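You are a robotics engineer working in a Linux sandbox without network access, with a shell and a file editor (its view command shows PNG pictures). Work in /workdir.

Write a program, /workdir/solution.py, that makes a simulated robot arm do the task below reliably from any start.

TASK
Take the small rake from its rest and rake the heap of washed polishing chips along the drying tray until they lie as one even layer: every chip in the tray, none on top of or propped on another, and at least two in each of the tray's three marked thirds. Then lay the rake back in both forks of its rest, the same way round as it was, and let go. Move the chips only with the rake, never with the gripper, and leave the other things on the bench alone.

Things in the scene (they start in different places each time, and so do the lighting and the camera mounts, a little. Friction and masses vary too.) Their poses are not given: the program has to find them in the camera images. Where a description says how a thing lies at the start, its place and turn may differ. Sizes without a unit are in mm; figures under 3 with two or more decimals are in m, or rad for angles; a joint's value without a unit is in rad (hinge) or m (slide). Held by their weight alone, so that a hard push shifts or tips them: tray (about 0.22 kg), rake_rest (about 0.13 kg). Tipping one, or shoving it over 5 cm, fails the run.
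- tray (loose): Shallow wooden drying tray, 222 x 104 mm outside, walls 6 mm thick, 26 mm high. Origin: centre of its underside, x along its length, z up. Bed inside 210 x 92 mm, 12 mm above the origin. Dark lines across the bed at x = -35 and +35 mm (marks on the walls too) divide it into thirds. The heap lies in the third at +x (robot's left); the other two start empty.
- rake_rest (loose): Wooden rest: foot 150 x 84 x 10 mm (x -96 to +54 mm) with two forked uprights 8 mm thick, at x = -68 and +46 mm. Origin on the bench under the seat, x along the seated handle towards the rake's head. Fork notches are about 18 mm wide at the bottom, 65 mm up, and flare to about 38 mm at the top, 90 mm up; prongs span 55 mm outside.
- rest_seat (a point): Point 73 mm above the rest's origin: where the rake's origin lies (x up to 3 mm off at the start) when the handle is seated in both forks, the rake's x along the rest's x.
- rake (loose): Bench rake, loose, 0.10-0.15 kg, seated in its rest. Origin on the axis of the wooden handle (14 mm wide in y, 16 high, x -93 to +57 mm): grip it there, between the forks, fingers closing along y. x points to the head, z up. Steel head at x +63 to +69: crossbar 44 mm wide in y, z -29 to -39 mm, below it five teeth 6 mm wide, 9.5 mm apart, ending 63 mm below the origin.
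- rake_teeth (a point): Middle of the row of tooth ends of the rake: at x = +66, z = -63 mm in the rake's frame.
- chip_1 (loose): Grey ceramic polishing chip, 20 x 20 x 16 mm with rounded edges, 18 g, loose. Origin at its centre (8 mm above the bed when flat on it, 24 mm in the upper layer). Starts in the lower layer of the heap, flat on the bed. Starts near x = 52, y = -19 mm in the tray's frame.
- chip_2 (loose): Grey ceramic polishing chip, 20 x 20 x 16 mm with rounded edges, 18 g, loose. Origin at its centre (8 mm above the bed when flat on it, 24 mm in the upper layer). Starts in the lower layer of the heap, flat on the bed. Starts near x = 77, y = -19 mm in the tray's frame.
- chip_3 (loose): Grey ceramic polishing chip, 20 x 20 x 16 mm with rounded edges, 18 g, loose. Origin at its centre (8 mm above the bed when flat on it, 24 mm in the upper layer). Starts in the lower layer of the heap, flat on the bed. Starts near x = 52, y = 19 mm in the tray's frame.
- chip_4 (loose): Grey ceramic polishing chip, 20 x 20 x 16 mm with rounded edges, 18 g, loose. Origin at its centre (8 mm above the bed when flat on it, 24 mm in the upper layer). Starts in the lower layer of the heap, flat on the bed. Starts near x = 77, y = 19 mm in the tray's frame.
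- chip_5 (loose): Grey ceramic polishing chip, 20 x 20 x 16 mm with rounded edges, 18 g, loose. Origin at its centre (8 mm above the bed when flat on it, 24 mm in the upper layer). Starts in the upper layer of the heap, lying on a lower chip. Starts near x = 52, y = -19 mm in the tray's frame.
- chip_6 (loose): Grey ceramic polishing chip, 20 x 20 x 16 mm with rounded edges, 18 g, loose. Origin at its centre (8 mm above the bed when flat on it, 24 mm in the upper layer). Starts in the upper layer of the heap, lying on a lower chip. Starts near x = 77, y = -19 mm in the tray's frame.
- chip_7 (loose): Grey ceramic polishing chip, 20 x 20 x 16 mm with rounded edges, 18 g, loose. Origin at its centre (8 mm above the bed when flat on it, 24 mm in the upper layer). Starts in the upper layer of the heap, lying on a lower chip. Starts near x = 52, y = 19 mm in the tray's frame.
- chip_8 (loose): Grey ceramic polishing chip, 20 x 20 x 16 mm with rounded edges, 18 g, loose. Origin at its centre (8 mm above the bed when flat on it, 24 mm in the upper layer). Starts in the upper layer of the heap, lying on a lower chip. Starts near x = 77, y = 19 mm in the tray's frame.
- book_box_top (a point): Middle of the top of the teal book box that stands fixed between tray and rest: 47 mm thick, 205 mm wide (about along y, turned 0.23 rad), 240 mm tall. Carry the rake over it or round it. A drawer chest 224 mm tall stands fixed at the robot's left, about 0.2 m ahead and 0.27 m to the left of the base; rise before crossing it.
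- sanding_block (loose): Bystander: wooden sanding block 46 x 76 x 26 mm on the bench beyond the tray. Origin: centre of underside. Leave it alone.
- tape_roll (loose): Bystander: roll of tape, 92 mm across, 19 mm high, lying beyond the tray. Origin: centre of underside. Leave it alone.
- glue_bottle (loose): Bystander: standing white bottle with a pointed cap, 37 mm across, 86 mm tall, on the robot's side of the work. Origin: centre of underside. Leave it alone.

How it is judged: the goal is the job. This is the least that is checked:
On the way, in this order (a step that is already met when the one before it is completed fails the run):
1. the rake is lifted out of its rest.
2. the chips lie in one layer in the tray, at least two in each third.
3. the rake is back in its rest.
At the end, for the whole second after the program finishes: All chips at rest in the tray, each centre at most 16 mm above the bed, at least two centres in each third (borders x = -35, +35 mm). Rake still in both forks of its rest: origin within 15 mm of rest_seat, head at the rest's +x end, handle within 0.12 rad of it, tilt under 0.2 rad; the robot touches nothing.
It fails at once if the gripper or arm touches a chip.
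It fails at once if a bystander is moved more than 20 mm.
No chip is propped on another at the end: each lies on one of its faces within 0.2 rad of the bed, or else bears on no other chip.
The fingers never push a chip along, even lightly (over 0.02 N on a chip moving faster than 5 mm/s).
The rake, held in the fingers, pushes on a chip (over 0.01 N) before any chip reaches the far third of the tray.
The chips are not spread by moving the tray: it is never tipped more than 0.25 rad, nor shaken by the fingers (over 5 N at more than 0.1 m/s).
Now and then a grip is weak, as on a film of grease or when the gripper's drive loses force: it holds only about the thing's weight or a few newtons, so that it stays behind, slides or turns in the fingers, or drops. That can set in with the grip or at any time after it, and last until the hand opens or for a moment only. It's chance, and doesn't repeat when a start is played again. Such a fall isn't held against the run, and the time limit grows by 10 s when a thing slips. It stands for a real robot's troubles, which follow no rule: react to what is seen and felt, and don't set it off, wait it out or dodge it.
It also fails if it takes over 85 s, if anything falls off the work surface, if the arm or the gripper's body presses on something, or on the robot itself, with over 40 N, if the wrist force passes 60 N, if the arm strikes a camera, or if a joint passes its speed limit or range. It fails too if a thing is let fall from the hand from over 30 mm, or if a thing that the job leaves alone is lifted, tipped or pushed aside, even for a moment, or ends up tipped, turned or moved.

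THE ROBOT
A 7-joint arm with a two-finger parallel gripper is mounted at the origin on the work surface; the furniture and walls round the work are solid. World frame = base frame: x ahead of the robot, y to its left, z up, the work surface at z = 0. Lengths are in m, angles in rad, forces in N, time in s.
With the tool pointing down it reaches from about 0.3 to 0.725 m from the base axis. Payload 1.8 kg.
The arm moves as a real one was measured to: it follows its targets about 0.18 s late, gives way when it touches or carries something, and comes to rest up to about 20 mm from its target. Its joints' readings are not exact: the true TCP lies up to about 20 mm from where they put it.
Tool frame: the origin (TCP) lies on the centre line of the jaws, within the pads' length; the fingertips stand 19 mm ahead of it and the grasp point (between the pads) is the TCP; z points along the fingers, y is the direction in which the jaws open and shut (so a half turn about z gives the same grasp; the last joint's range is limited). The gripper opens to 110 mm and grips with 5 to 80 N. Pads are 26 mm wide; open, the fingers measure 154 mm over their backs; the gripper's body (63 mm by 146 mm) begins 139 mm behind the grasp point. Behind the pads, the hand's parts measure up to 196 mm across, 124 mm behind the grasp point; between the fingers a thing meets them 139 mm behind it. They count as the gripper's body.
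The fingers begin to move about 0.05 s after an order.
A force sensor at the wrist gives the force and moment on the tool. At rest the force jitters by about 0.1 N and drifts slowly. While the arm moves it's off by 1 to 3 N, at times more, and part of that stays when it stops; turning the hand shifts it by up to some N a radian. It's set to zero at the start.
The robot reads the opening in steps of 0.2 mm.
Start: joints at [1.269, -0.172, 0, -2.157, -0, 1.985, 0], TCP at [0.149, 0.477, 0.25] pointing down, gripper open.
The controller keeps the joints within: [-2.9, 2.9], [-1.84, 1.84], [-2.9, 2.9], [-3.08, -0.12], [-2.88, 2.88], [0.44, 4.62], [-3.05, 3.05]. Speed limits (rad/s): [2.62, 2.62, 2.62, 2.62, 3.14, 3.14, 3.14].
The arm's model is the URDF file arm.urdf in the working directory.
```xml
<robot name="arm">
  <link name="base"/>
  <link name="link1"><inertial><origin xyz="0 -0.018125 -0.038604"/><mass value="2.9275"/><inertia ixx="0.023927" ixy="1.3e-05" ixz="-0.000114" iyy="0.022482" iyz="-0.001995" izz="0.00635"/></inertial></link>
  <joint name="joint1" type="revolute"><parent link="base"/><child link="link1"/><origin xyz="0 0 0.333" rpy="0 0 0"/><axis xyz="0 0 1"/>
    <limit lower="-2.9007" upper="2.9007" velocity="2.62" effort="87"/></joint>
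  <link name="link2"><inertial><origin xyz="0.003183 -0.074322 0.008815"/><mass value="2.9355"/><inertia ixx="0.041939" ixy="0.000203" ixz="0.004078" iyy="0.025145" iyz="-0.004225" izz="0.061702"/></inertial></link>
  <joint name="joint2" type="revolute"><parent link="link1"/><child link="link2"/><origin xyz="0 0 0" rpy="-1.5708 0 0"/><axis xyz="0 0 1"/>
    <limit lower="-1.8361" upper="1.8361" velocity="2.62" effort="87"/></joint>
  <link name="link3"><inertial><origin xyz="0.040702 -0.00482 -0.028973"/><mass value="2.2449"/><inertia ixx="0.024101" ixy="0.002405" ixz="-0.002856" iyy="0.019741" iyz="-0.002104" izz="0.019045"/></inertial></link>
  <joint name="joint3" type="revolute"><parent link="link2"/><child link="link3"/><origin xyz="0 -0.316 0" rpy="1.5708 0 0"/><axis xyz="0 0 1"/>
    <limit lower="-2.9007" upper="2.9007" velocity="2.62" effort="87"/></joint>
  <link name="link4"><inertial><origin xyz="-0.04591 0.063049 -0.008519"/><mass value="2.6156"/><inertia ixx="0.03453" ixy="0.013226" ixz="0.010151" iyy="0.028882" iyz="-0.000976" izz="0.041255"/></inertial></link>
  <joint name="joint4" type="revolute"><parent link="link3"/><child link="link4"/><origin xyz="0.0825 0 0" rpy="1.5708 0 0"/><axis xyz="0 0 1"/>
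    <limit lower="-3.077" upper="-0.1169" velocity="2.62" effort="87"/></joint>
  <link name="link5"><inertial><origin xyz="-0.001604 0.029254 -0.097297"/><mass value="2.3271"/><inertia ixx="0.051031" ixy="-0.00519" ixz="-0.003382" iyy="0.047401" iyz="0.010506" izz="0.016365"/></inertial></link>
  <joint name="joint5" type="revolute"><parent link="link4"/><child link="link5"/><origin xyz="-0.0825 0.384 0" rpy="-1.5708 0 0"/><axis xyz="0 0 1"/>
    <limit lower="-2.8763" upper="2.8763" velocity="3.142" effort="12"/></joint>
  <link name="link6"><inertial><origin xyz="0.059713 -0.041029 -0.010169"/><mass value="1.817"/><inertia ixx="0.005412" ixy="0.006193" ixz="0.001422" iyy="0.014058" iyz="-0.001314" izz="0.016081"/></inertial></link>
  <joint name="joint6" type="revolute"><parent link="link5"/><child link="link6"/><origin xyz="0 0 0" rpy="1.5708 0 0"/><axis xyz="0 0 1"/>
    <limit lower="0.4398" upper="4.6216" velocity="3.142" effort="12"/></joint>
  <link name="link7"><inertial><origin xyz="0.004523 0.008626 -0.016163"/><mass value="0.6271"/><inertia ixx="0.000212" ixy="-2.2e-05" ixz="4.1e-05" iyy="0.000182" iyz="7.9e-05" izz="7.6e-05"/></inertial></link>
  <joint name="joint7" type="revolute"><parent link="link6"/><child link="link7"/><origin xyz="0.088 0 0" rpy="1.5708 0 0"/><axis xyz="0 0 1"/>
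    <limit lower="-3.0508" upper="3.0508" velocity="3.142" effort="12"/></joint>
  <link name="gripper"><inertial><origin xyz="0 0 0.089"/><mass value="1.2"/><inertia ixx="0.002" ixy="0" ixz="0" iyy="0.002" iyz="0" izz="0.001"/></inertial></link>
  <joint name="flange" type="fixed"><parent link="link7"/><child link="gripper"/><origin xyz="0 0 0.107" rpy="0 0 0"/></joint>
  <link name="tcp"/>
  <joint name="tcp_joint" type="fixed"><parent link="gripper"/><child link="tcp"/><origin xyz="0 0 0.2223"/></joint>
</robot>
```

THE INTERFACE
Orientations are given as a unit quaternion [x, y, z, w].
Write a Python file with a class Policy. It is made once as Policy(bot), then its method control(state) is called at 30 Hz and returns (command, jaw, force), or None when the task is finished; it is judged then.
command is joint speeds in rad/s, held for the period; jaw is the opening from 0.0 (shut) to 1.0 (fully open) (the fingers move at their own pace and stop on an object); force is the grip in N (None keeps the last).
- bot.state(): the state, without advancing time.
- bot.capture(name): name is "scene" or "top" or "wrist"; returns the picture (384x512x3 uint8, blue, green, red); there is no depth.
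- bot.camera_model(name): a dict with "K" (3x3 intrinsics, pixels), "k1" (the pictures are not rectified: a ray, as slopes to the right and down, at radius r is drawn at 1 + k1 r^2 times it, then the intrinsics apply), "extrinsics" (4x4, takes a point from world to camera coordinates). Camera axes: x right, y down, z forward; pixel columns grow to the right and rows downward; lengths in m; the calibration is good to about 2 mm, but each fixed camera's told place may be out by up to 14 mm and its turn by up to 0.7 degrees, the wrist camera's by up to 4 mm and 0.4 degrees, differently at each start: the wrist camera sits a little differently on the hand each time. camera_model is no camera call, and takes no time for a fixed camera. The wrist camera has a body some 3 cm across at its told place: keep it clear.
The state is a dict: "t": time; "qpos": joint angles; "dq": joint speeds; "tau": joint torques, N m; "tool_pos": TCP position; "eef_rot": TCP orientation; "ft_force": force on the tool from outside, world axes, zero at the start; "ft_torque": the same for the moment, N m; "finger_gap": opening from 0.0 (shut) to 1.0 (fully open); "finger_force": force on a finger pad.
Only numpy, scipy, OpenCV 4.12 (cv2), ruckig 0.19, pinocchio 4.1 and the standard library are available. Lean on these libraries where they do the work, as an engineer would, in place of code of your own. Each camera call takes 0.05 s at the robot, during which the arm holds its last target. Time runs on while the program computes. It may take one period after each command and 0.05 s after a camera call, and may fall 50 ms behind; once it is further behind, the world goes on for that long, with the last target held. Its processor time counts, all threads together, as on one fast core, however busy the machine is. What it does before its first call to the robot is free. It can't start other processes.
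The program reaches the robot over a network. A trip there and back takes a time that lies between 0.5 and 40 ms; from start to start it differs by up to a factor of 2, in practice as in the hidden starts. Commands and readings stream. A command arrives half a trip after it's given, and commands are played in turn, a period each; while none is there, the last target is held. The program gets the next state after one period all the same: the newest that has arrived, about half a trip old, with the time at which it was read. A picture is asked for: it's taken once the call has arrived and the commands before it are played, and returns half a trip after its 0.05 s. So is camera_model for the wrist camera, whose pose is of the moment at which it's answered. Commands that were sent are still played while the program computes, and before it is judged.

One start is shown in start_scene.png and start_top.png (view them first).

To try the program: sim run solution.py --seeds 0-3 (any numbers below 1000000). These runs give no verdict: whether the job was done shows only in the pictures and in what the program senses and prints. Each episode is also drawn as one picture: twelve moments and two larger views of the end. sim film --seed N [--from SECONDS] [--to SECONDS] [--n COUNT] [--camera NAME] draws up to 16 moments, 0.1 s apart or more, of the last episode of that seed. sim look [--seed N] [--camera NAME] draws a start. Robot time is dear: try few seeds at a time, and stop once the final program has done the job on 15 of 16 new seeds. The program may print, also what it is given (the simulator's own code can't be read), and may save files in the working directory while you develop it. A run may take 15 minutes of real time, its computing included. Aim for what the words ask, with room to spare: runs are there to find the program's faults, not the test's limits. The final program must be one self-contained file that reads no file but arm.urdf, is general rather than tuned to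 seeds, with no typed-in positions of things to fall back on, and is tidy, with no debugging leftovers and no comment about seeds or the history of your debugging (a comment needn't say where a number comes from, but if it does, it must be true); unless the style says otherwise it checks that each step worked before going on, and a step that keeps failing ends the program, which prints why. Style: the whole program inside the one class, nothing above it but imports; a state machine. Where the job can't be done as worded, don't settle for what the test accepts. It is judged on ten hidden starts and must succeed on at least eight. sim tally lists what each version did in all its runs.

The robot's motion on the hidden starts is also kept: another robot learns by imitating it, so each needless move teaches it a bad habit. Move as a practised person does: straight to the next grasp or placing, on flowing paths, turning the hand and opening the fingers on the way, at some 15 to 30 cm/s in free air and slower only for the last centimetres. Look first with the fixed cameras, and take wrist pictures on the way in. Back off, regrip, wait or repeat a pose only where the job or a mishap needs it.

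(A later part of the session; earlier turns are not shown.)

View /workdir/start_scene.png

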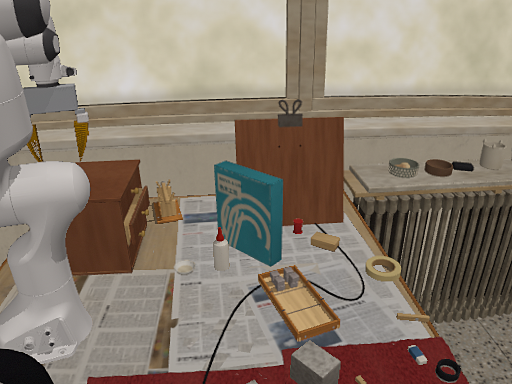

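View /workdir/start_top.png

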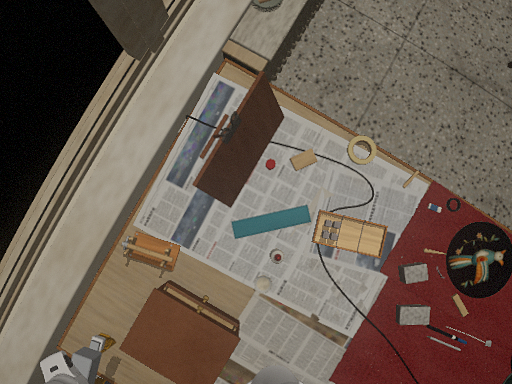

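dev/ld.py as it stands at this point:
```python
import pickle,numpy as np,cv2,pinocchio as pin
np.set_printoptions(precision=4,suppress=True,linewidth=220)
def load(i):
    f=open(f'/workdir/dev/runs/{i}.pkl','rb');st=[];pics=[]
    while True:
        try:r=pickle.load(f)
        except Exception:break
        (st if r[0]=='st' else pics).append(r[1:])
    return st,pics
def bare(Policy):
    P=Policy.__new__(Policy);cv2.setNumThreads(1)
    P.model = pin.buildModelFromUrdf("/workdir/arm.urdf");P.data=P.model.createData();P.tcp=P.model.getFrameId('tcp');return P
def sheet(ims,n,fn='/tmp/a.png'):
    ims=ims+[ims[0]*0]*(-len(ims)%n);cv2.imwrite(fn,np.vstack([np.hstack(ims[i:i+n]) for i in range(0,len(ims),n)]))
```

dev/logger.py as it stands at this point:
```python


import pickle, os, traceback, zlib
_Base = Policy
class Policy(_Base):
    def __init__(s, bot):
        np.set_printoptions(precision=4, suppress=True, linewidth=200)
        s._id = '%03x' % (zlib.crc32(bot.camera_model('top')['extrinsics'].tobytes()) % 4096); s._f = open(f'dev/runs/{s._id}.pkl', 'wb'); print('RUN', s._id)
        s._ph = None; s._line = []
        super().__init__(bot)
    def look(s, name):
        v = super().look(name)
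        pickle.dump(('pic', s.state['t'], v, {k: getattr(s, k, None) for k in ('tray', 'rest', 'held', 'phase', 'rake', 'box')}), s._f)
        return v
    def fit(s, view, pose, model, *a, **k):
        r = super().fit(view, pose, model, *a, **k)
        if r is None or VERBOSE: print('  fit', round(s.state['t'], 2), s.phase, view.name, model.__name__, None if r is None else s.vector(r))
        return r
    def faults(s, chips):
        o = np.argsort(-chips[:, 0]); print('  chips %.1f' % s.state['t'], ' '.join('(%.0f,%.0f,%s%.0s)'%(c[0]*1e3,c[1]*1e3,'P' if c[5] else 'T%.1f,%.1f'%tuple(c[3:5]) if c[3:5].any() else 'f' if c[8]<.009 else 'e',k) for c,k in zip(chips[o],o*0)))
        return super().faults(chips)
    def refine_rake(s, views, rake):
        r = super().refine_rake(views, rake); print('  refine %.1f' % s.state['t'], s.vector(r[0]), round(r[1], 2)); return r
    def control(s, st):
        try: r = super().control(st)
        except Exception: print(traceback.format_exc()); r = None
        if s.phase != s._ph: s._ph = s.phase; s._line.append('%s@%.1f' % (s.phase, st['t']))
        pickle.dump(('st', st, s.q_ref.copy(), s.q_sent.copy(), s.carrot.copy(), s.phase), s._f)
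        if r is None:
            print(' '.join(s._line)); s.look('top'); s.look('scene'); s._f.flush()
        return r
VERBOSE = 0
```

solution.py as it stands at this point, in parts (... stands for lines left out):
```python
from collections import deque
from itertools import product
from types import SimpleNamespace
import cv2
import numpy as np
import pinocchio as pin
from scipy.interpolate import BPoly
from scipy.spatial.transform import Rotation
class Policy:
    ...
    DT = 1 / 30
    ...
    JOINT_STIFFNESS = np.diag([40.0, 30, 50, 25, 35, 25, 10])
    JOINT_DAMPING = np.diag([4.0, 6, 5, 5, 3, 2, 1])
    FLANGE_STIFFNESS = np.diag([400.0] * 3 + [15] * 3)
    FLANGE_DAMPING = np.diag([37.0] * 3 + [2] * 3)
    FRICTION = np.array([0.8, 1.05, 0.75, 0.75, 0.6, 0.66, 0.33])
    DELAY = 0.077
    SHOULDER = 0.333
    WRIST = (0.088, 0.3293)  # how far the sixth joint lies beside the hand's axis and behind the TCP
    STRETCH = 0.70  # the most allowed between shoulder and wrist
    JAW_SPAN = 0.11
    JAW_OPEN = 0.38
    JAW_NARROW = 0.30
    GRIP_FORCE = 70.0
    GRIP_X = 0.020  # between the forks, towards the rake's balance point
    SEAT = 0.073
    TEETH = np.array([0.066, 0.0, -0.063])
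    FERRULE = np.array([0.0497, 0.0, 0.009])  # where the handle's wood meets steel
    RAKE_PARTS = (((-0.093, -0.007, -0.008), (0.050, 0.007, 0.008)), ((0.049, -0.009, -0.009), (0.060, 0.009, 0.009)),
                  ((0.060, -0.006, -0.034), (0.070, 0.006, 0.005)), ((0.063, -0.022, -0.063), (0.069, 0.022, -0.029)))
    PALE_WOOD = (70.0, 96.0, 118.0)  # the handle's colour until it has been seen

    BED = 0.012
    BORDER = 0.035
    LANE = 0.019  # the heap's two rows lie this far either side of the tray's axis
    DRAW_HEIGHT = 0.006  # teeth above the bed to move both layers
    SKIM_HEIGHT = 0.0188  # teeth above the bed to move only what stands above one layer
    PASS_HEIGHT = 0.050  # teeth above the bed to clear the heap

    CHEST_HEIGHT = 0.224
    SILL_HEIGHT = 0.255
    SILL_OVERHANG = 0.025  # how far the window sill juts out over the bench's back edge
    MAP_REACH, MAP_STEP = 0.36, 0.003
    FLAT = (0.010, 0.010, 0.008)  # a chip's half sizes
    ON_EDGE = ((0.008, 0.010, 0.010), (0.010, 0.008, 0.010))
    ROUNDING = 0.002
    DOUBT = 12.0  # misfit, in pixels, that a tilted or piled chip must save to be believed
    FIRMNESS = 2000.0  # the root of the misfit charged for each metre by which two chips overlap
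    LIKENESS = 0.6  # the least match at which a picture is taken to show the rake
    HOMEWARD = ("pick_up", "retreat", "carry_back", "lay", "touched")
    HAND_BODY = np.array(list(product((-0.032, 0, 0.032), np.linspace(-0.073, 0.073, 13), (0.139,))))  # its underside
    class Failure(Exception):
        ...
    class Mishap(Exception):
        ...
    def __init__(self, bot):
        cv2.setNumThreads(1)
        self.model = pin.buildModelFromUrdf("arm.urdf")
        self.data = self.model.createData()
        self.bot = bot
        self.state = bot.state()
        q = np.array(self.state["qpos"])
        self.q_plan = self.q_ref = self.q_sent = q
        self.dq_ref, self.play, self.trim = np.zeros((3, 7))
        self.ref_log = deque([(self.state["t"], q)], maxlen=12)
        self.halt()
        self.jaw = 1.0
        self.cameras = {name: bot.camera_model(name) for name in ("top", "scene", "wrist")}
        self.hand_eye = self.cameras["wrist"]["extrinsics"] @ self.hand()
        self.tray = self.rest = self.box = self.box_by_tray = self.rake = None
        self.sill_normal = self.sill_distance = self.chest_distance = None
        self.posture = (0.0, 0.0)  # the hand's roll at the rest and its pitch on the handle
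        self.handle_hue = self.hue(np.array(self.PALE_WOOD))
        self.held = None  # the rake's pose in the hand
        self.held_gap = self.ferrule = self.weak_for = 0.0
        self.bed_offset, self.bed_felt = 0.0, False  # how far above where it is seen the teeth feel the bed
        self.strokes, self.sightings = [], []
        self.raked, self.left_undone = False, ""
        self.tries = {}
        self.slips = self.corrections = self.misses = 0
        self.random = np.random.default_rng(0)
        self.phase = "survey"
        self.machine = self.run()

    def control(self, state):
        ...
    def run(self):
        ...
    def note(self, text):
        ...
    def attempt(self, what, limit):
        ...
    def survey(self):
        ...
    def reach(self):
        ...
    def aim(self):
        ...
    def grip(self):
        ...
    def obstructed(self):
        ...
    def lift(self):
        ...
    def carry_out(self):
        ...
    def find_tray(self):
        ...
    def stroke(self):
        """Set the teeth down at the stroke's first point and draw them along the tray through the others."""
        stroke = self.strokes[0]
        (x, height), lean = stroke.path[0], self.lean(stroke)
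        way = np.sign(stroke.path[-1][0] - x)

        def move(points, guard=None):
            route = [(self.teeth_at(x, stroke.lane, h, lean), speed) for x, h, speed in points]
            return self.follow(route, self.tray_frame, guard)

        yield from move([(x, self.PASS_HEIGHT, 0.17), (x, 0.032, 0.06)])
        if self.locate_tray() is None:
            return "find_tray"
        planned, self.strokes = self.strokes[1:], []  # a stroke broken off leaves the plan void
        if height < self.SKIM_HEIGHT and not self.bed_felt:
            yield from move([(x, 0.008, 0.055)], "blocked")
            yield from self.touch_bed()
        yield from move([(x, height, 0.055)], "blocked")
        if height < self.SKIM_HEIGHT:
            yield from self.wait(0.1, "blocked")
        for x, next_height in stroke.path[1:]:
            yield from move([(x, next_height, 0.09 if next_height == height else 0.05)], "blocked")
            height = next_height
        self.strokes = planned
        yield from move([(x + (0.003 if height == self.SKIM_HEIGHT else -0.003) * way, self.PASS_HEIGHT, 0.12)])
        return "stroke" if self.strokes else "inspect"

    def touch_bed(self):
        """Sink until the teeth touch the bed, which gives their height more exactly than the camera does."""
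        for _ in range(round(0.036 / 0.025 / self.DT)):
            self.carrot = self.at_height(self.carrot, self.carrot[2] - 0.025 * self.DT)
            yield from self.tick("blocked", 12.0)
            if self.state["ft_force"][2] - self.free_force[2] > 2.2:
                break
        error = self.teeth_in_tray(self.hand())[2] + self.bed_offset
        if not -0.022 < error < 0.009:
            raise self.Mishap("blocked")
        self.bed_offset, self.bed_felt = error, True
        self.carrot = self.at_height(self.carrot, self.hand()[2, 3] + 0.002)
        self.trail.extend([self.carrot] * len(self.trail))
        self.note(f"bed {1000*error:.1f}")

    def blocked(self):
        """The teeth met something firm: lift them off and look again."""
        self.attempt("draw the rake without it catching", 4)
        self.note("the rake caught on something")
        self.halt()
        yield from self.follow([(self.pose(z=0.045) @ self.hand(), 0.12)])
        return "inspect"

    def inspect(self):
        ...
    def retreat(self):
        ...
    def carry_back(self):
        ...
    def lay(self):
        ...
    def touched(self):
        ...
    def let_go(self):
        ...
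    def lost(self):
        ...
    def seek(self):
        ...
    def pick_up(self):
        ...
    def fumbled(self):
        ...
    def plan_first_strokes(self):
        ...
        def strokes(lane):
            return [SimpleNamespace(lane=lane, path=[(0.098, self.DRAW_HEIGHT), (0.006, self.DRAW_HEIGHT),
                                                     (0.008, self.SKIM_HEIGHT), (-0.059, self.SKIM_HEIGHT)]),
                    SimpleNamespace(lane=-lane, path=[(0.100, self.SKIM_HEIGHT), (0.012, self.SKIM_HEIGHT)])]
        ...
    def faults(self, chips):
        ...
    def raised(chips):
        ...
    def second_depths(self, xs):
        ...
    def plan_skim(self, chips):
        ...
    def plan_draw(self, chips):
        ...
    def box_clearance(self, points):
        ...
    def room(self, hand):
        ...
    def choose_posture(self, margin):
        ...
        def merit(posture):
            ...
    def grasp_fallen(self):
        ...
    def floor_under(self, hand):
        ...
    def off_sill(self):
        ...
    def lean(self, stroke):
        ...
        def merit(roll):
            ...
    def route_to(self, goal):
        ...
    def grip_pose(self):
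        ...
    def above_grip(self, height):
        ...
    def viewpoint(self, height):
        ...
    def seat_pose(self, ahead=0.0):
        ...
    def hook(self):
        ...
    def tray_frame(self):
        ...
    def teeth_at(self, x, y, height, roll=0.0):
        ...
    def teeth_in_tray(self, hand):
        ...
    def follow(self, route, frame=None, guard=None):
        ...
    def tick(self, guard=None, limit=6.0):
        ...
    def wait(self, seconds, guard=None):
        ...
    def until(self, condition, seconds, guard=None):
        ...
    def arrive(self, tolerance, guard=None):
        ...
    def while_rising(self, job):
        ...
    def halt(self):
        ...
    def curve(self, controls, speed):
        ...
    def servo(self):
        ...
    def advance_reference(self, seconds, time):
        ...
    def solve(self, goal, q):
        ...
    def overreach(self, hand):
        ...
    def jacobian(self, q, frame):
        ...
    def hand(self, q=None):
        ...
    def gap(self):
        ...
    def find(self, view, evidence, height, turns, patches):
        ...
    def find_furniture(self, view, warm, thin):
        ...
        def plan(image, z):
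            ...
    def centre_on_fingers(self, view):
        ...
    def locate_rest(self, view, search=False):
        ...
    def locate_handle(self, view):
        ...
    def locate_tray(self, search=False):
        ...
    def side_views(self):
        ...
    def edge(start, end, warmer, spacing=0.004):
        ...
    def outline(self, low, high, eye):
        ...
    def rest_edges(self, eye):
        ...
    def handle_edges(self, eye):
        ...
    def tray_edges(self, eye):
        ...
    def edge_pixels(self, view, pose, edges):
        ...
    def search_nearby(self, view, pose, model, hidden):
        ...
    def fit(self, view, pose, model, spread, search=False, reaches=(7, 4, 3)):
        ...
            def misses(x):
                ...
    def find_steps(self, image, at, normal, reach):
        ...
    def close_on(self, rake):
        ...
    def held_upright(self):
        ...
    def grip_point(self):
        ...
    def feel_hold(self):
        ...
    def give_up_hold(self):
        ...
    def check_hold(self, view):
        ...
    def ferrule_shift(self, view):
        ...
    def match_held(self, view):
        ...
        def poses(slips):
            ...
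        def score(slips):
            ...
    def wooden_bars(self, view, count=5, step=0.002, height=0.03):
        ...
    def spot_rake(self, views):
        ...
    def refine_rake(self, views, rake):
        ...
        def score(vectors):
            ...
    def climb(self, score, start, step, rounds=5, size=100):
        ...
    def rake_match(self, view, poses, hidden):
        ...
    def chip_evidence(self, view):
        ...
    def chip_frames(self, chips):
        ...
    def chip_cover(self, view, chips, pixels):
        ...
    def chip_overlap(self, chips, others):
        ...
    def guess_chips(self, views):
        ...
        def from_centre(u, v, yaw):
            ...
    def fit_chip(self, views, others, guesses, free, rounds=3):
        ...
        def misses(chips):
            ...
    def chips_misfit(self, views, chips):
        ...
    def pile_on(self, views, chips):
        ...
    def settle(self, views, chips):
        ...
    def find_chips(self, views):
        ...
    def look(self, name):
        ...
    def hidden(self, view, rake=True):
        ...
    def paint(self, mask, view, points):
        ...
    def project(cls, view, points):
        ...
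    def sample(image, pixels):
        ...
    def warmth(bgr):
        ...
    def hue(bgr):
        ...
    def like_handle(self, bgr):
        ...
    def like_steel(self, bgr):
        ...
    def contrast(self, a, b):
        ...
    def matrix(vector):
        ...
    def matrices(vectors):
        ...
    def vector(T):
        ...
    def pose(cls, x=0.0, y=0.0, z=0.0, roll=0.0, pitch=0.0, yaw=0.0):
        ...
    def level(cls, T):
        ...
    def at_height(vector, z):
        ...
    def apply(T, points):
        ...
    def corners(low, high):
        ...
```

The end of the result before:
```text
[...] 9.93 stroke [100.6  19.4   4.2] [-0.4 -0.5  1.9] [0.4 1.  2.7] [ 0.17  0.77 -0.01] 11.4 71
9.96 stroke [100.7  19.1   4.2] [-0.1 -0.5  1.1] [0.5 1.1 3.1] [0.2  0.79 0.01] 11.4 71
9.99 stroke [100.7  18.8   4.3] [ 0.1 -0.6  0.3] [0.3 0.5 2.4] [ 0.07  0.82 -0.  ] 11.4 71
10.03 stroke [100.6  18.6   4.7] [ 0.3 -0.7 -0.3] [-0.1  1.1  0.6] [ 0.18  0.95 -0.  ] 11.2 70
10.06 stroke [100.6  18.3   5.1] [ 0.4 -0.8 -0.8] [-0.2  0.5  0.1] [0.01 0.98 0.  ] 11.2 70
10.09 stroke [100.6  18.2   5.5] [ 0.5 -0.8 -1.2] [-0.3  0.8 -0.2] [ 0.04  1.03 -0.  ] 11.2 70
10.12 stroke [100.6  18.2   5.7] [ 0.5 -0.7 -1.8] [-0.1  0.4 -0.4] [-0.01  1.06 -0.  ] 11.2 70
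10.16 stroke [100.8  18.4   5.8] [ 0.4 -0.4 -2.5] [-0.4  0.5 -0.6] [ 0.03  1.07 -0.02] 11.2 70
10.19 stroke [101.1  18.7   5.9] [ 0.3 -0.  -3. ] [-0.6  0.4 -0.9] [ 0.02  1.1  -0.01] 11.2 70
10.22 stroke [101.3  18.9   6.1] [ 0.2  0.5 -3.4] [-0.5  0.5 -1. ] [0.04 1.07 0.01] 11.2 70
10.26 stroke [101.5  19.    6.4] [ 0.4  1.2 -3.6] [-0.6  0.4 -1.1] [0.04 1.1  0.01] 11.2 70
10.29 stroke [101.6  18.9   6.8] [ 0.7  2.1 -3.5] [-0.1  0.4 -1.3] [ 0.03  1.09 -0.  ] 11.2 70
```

```bash
cd /workdir && python3 - <<'E'
s=open('solution.py').read()
def rep(a,b,n=1):
    global s
    assert s.count(a)==n,(a,s.count(a))
    s=s.replace(a,b)
def between(a,b,new):
    global s
    i=s.index(a);j=s.index(b,i);s=s[:i]+new+s[j:]
between("    def touch_bed","    def blocked",'''    def touch_bed(self):
        """Sink until the teeth touch the bed, which gives their height more exactly than the camera does."""
        while self.state["ft_force"][2] - self.free_force[2] < 2.2:
            if self.teeth_in_tray(self.hand())[2] < -0.018:
                raise self.Mishap("blocked")
            self.carrot = self.at_height(self.carrot, self.carrot[2] - 0.025 * self.DT)
            yield from self.tick("blocked", 12.0)
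        height = self.teeth_in_tray(self.hand())[2]
        if height > 0.008:  # a chip or the rim, not the bed
            raise self.Mishap("blocked")
        self.bed_offset, self.bed_felt = self.bed_offset + height, True
        self.carrot = self.at_height(self.carrot, self.hand()[2, 3] + self.DRAW_HEIGHT)
        self.trail.extend([self.carrot] * len(self.trail))
        for _ in range(5):
            yield from self.tick("blocked", 12.0)

''')
rep('''        if height < self.SKIM_HEIGHT and not self.bed_felt:
            yield from move([(x, 0.008, 0.055)], "blocked")
            yield from self.touch_bed()
        yield from move([(x, height, 0.055)], "blocked")
        if height < self.SKIM_HEIGHT:
            yield from self.wait(0.1, "blocked")
''','''        yield from move([(x, height, 0.055)], "blocked")
        if height == self.DRAW_HEIGHT:
            yield from self.wait(0.1, "blocked") if self.bed_felt else self.touch_bed()
''')
rep("DRAW_HEIGHT = 0.006","DRAW_HEIGHT = 0.007")
rep("SKIM_HEIGHT = 0.0188","SKIM_HEIGHT = 0.0225")
rep("self.bed_offset, self.bed_felt = 0.0, False  # how far above where it is seen the teeth feel the bed","self.bed_offset, self.bed_felt = -0.005, False  # the bed as felt by the teeth, less the bed as seen")
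rep("(0.098, self.DRAW_HEIGHT)","(0.097, self.DRAW_HEIGHT)")
open('solution.py','w').write(s)
t=open('dev/logger.py').read()
t=t.replace("print(' '.join(s._line));","print(' '.join(s._line), 'bed %.1f' % (1e3*s.bed_offset), np.array(s.posture));")
open('dev/logger.py','w').write(t)
E
cat solution.py dev/logger.py > dev/try.py; sim run dev/try.py --seeds 26,29,30,31,32,33 | grep -v drawn
```

```text
seed 26: ran (23.32 s, 0.07 s of it while the program computed)
  peaks (forces smoothed over 0.04 s; joint_speed as a share of its limit): {'wrist_N': 4.18, 'joint_speed': 0.26}
  printed:
    RUN 52e
      chips 16.7 (78,-16,f) (54,-19,f) (25,-19,e) (11,-28,e) (-4,18,f) (-24,25,f) (-53,20,e) (-68,24,e)
    reach@0.0 aim@1.7 grip@2.4 lift@3.5 carry_out@4.1 stroke@7.1 inspect@14.7 carry_back@16.7 lay@19.4 let_go@20.9 done@21.9 bed -11.6 [ 0.   -0.05]
seed 29: ran (46.71 s, 0.07 s of it while the program computed)
  peaks (forces smoothed over 0.04 s; joint_speed as a share of its limit): {'wrist_N': 3.32, 'joint_speed': 0.31}
  printed:
    RUN 68a
    10.2 s: the hold is bad; regripping in the rest
      chips 25.2 (79,-20,f) (78,-22,P) (54,-16,f) (53,-20,P) (38,23,f) (35,21,P) (17,18,f) (16,18,P)
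    25.2 s: a chip at x = 53 mm lies on or against another; a chip at x = 16 mm lies on or against another; a chip at x = 35 mm lies on or against another; a chip at x = 78 mm lies on or against another; the far third holds fewer than two chips
      chips 30.1 (78,-20,f) (54,-16,f) (37,23,f) (35,21,P) (27,-22,f) (17,18,f) (16,18,P) (9,-27,e)
    30.1 s: a chip at x = 16 mm lies on or against another; a chip at x = 35 mm lies on or against another; the far third holds fewer than two chips
      chips 34.6 (78,-20,f) (53,-16,f) (37,24,f) (27,-22,f) (18,17,f) (10,-27,e) (-12,20,f) (-31,20,e)
    34.6 s: the far third holds fewer than two chips
      chips 40.1 (78,-20,f) (53,-16,f) (27,-22,f) (10,-27,e) (-6,24,f) (-26,18,f) (-46,19,f) (-66,19,e)
    reach@0.0 aim@1.8 grip@2.5 lift@3.6 carry_out@4.2 stroke@7.3 retreat@10.2 carry_back@10.5 lay@15.1 let_go@16.7 aim@17.6 grip@18.1 lift@19.3 carry_out@19.9 inspect@23.2 stroke@25.9 inspect@27.9 stroke@30.8 inspect@32.8 stroke@35.2 inspect@38.0 carry_back@40.1 lay@42.7 let_go@44.3 done@45.2 bed -6.9 [ 0.  -0.1]
seed 30: ran (23.81 s, 0.13 s of it while the program computed)
  peaks (forces smoothed over 0.04 s; joint_speed as a share of its limit): {'wrist_N': 3.9, 'joint_speed': 0.29}
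  printed:
    RUN 04a
      chips 16.9 (78,-17,f) (53,-20,f) (26,-19,e) (12,-13,e) (-5,17,f) (-24,22,f) (-52,24,f) (-72,17,e)
    reach@0.0 aim@1.7 grip@2.4 lift@3.6 carry_out@4.2 stroke@7.5 inspect@14.8 carry_back@16.9 lay@19.8 let_go@21.4 done@22.4 bed -6.8 [ 0.   -0.15]
seed 31: ran (23.42 s, 0.08 s of it while the program computed)
  peaks (forces smoothed over 0.04 s; joint_speed as a share of its limit): {'wrist_N': 3.31, 'joint_speed': 0.21}
  printed:
    RUN 751
      chips 16.8 (77,-20,f) (54,-21,f) (22,-25,e) (7,-26,e) (-6,25,f) (-25,21,f) (-52,24,f) (-73,26,e)
    reach@0.0 aim@2.0 grip@2.6 lift@3.9 carry_out@4.5 stroke@7.5 inspect@14.8 carry_back@16.8 lay@19.4 let_go@21.0 done@22.0 bed -6.6 [ 0.   -0.15]
seed 32: ran (24.36 s, 0.19 s of it while the program computed)
  peaks (forces smoothed over 0.04 s; joint_speed as a share of its limit): {'wrist_N': 4.03, 'joint_speed': 0.27}
  printed:
    RUN 11d
      fit 7.21 find_tray wrist tray_edges None
    10.4 s: the rake slipped in the fingers, its teeth by 7 mm
      chips 17.9 (78,-22,f) (53,-15,f) (10,-11,e) (-8,25,f) (-13,-14,e) (-28,24,f) (-54,20,f) (-73,20,e)
    reach@0.0 aim@1.8 grip@2.5 lift@3.7 carry_out@4.2 find_tray@7.2 stroke@7.9 inspect@15.8 carry_back@17.9 lay@20.4 let_go@21.9 done@22.9 bed -7.1 [0. 0.]
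seed 33: ran (23.02 s, 0.12 s of it while the program computed)
  peaks (forces smoothed over 0.04 s; joint_speed as a share of its limit): {'wrist_N': 3.94, 'joint_speed': 0.25}
  printed:
    RUN 11b
      chips 16.5 (78,-23,f) (52,-20,f) (24,-18,e) (8,-7,e) (-6,21,f) (-25,17,f) (-55,24,f) (-73,25,e)
    reach@0.0 aim@1.8 grip@2.4 lift@3.5 carry_out@4.1 stroke@7.0 inspect@14.5 carry_back@16.5 lay@19.1 let_go@20.6 done@21.6 bed -7.4 [0. 0.]
6 run
```

```bash
cd /workdir && cat > dev/end.py <<'E'
import sys;sys.path[:0]=['dev','.']
from ld import *; from solution import Policy
P=bare(Policy);rows=[]
def crop(v,p,w,h,H=270):
    c=P.project(v,p);return cv2.resize(cv2.getRectSubPix(v.image,(w,h),(float(c[0]),float(c[1]))),(w*H//h,H),interpolation=cv2.INTER_CUBIC)
for r in sys.argv[1:]:
    st,pics=load(r);i=pics[-1][2];ins=[p for p in pics if p[2]['phase']=='inspect' and p[1].name=='wrist'];T=i['tray'][:3,3]
    row=np.hstack([crop(ins[-2][1],T,120,240),crop(pics[-2][1],T-[0,0,.007],100,100),crop(pics[-1][1],T+[0,0,.01],110,90),crop(pics[-3][1],i['rest'][:3,3]+[0,0,.05],130,270)]);cv2.putText(row,r,(5,20),0,.7,(0,0,255),2);rows.append(row)
sheet(rows,2)
E
python3 dev/end.py 52e 68a 04a 751 11d 11b; cp /tmp/a.png /tmp/b.png; python3 - <<'E'
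import sys;sys.path[:0]=['dev','.']
from ld import *; from solution import Policy
P=bare(Policy);st,pics=load('11d');ims=[]
for k,(t,v,i) in enumerate(pics):
    if i['phase']=='find_tray':
        P.held=i['held'];im=cv2.resize(v.image,None,fx=2,fy=2);T=i['tray'];S=P.search_nearby(v,T,P.tray_edges,P.hidden(v));print(P.vector(T),P.vector(S),P.vector(pics[k+2][2]['tray']))
        for X,c in((T,(0,0,255)),(S,(0,255,0))):
            for p in P.project(v,P.apply(X,P.tray_edges(np.linalg.inv(v.T@X)[:3,3])[:,0])): cv2.circle(im,tuple(np.round(p*2+.5).astype(int)),1,c,-1)
        ims.append(im)
sheet(ims,2)
E
```

View /tmp/b.png

View /tmp/a.png

```text
[ 0.565  -0.245   0.      0.     -0.      1.4908] [ 0.579  -0.2765  0.      0.     -0.      1.4408] [ 0.5752 -0.2846  0.0126 -0.0002 -0.0002  1.4294]
[ 0.565  -0.245   0.      0.     -0.      1.4908] [ 0.5755 -0.287   0.      0.     -0.      1.4408] [ 0.5751 -0.2822  0.0092 -0.0005  0.0008  1.4364]
```

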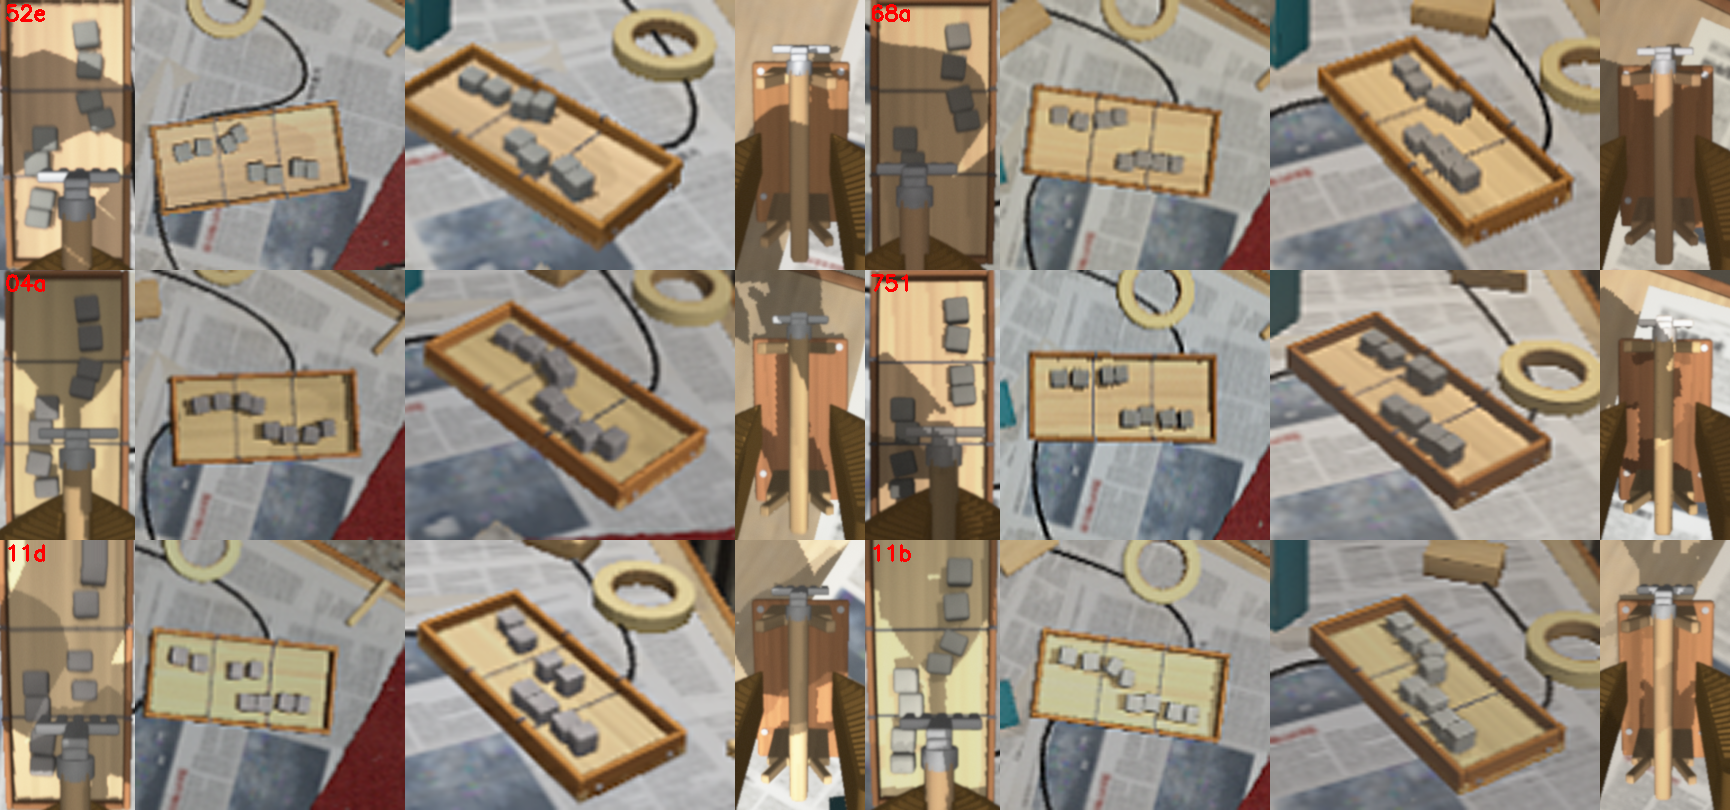

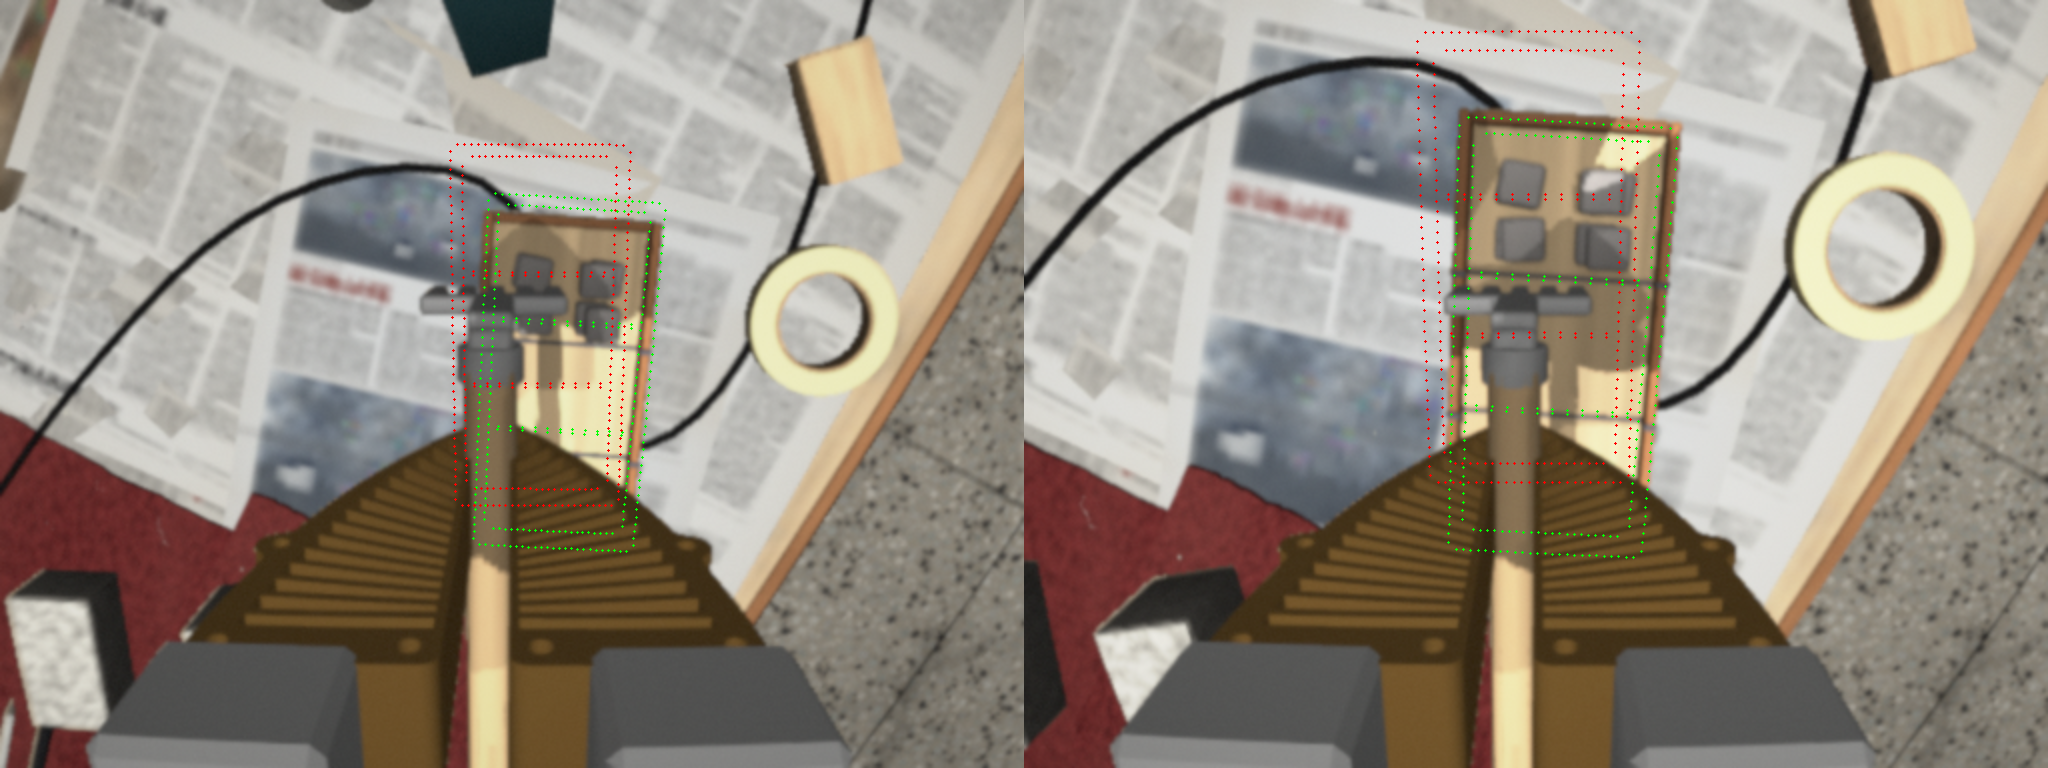

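```bash
cd /workdir && cat > dev/bc.py <<'E'
import sys;sys.path[:0]=['dev','.']
from ld import *; from solution import Policy
P=bare(Policy)
for r in sys.argv[1:]:
    st,pics=load(r);i0=pics[1][2];g=[p for p in pics if p[2]['phase']=='carry_out'][0][2];s=[p for p in pics if p[2]['phase']=='inspect'][0][2]
    dr=(g['rest']-i0['rest'])[:2,3];dt=(s['tray']-i0['tray'])[:2,3];out=[]
    car=np.vstack([P.HAND_BODY,*(P.apply(g['held'],P.corners(*p)) for p in P.RAKE_PARTS)])
    for ph in(('carry_out','find_tray','stroke'),('inspect','carry_back','lay')):
        c=[]
        for x in st:
            if x[4] in ph:
                h=P.hand(x[0]['qpos']);w=np.clip((h[1,3]-g['rest'][1,3])/(s['tray'][1,3]-g['rest'][1,3]),0,1);B=i0['box'].copy();B[:2,3]+=dr*(1-w)+dt*w
                c.append((round(P.box_clearance(P.apply(np.linalg.inv(B)@h,car))*1e3),round(x[0]['t'],1),x[4]))
        out.append(min(c))
    print(r,(dr*1e3).round(),(dt*1e3).round(),out)
E
python3 dev/bc.py 52e 68a 04a 751 11d 11b 498 2ae 348 f4d f35 6f2 c0a 02f 05f 173 39e 4dc 6e8 c02 f3a f48 acb
```

```text
52e [ 27. -12.] [ 27. -24.] [(49, 13.4, 'stroke'), (53, 17.4, 'carry_back')]
68a [20.  2.] [  7. -17.] [(39, 6.9, 'carry_out'), (35, 12.1, 'carry_back')]
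04a [23. 13.] [16. -6.] [(47, 6.9, 'carry_out'), (53, 17.8, 'carry_back')]
751 [-4. -4.] [ -6. -11.] [(41, 7.1, 'carry_out'), (52, 17.6, 'carry_back')]
11d [ 13. -28.] [  9. -36.] [(46, 6.6, 'carry_out'), (36, 19.6, 'carry_back')]
11b [11.  0.] [11. -6.] [(44, 6.6, 'carry_out'), (42, 17.3, 'carry_back')]
498 [8. 9.] [-2. -1.] [(52, 6.6, 'carry_out'), (54, 18.5, 'carry_back')]
2ae [ 22. -24.] [  8. -23.] [(21, 9.2, 'stroke'), (42, 18.4, 'carry_back')]
348 [ 14. -12.] [  7. -20.] [(44, 7.5, 'carry_out'), (51, 18.2, 'carry_back')]
f4d [14.  2.] [16. -4.] [(41, 24.9, 'stroke'), (0, 12.8, 'carry_back')]
f35 [10.  6.] [12. -9.] [(42, 29.6, 'carry_out'), (52, 20.1, 'carry_back')]
6f2 [ 24. -13.] [ 22. -21.] [(37, 12.2, 'stroke'), (49, 24.9, 'carry_back')]
c0a [22.  4.] [21. -2.] [(41, 17.1, 'stroke'), (51, 21.7, 'carry_back')]
02f [  4. -22.] [ -5. -25.] [(39, 21.9, 'carry_out'), (53, 31.7, 'carry_back')]
05f [ 2. -8.] [ -2. -20.] [(46, 6.8, 'carry_out'), (42, 17.5, 'carry_back')]
173 [10.  2.] [ 9. -2.] [(40, 6.6, 'carry_out'), (42, 17.8, 'carry_back')]
39e [15. -8.] [ 12. -13.] [(40, 6.2, 'carry_out'), (54, 17.2, 'carry_back')]
4dc [-0. -8.] [ -3. -15.] [(47, 6.7, 'carry_out'), (43, 17.5, 'carry_back')]
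6e8 [19. 14.] [12.  1.] [(56, 6.8, 'carry_out'), (40, 17.6, 'carry_back')]
c02 [10.  2.] [  4. -10.] [(22, 12.7, 'stroke'), (44, 13.5, 'inspect')]
f3a [28. -3.] [28. -8.] [(45, 5.9, 'carry_out'), (41, 17.5, 'carry_back')]
f48 [ 19. -13.] [ 10. -26.] [(48, 6.9, 'carry_out'), (42, 17.7, 'carry_back')]
acb [23. -5.] [ 29. -24.] [(33, 6.9, 'carry_out'), (39, 11.4, 'carry_back')]
```

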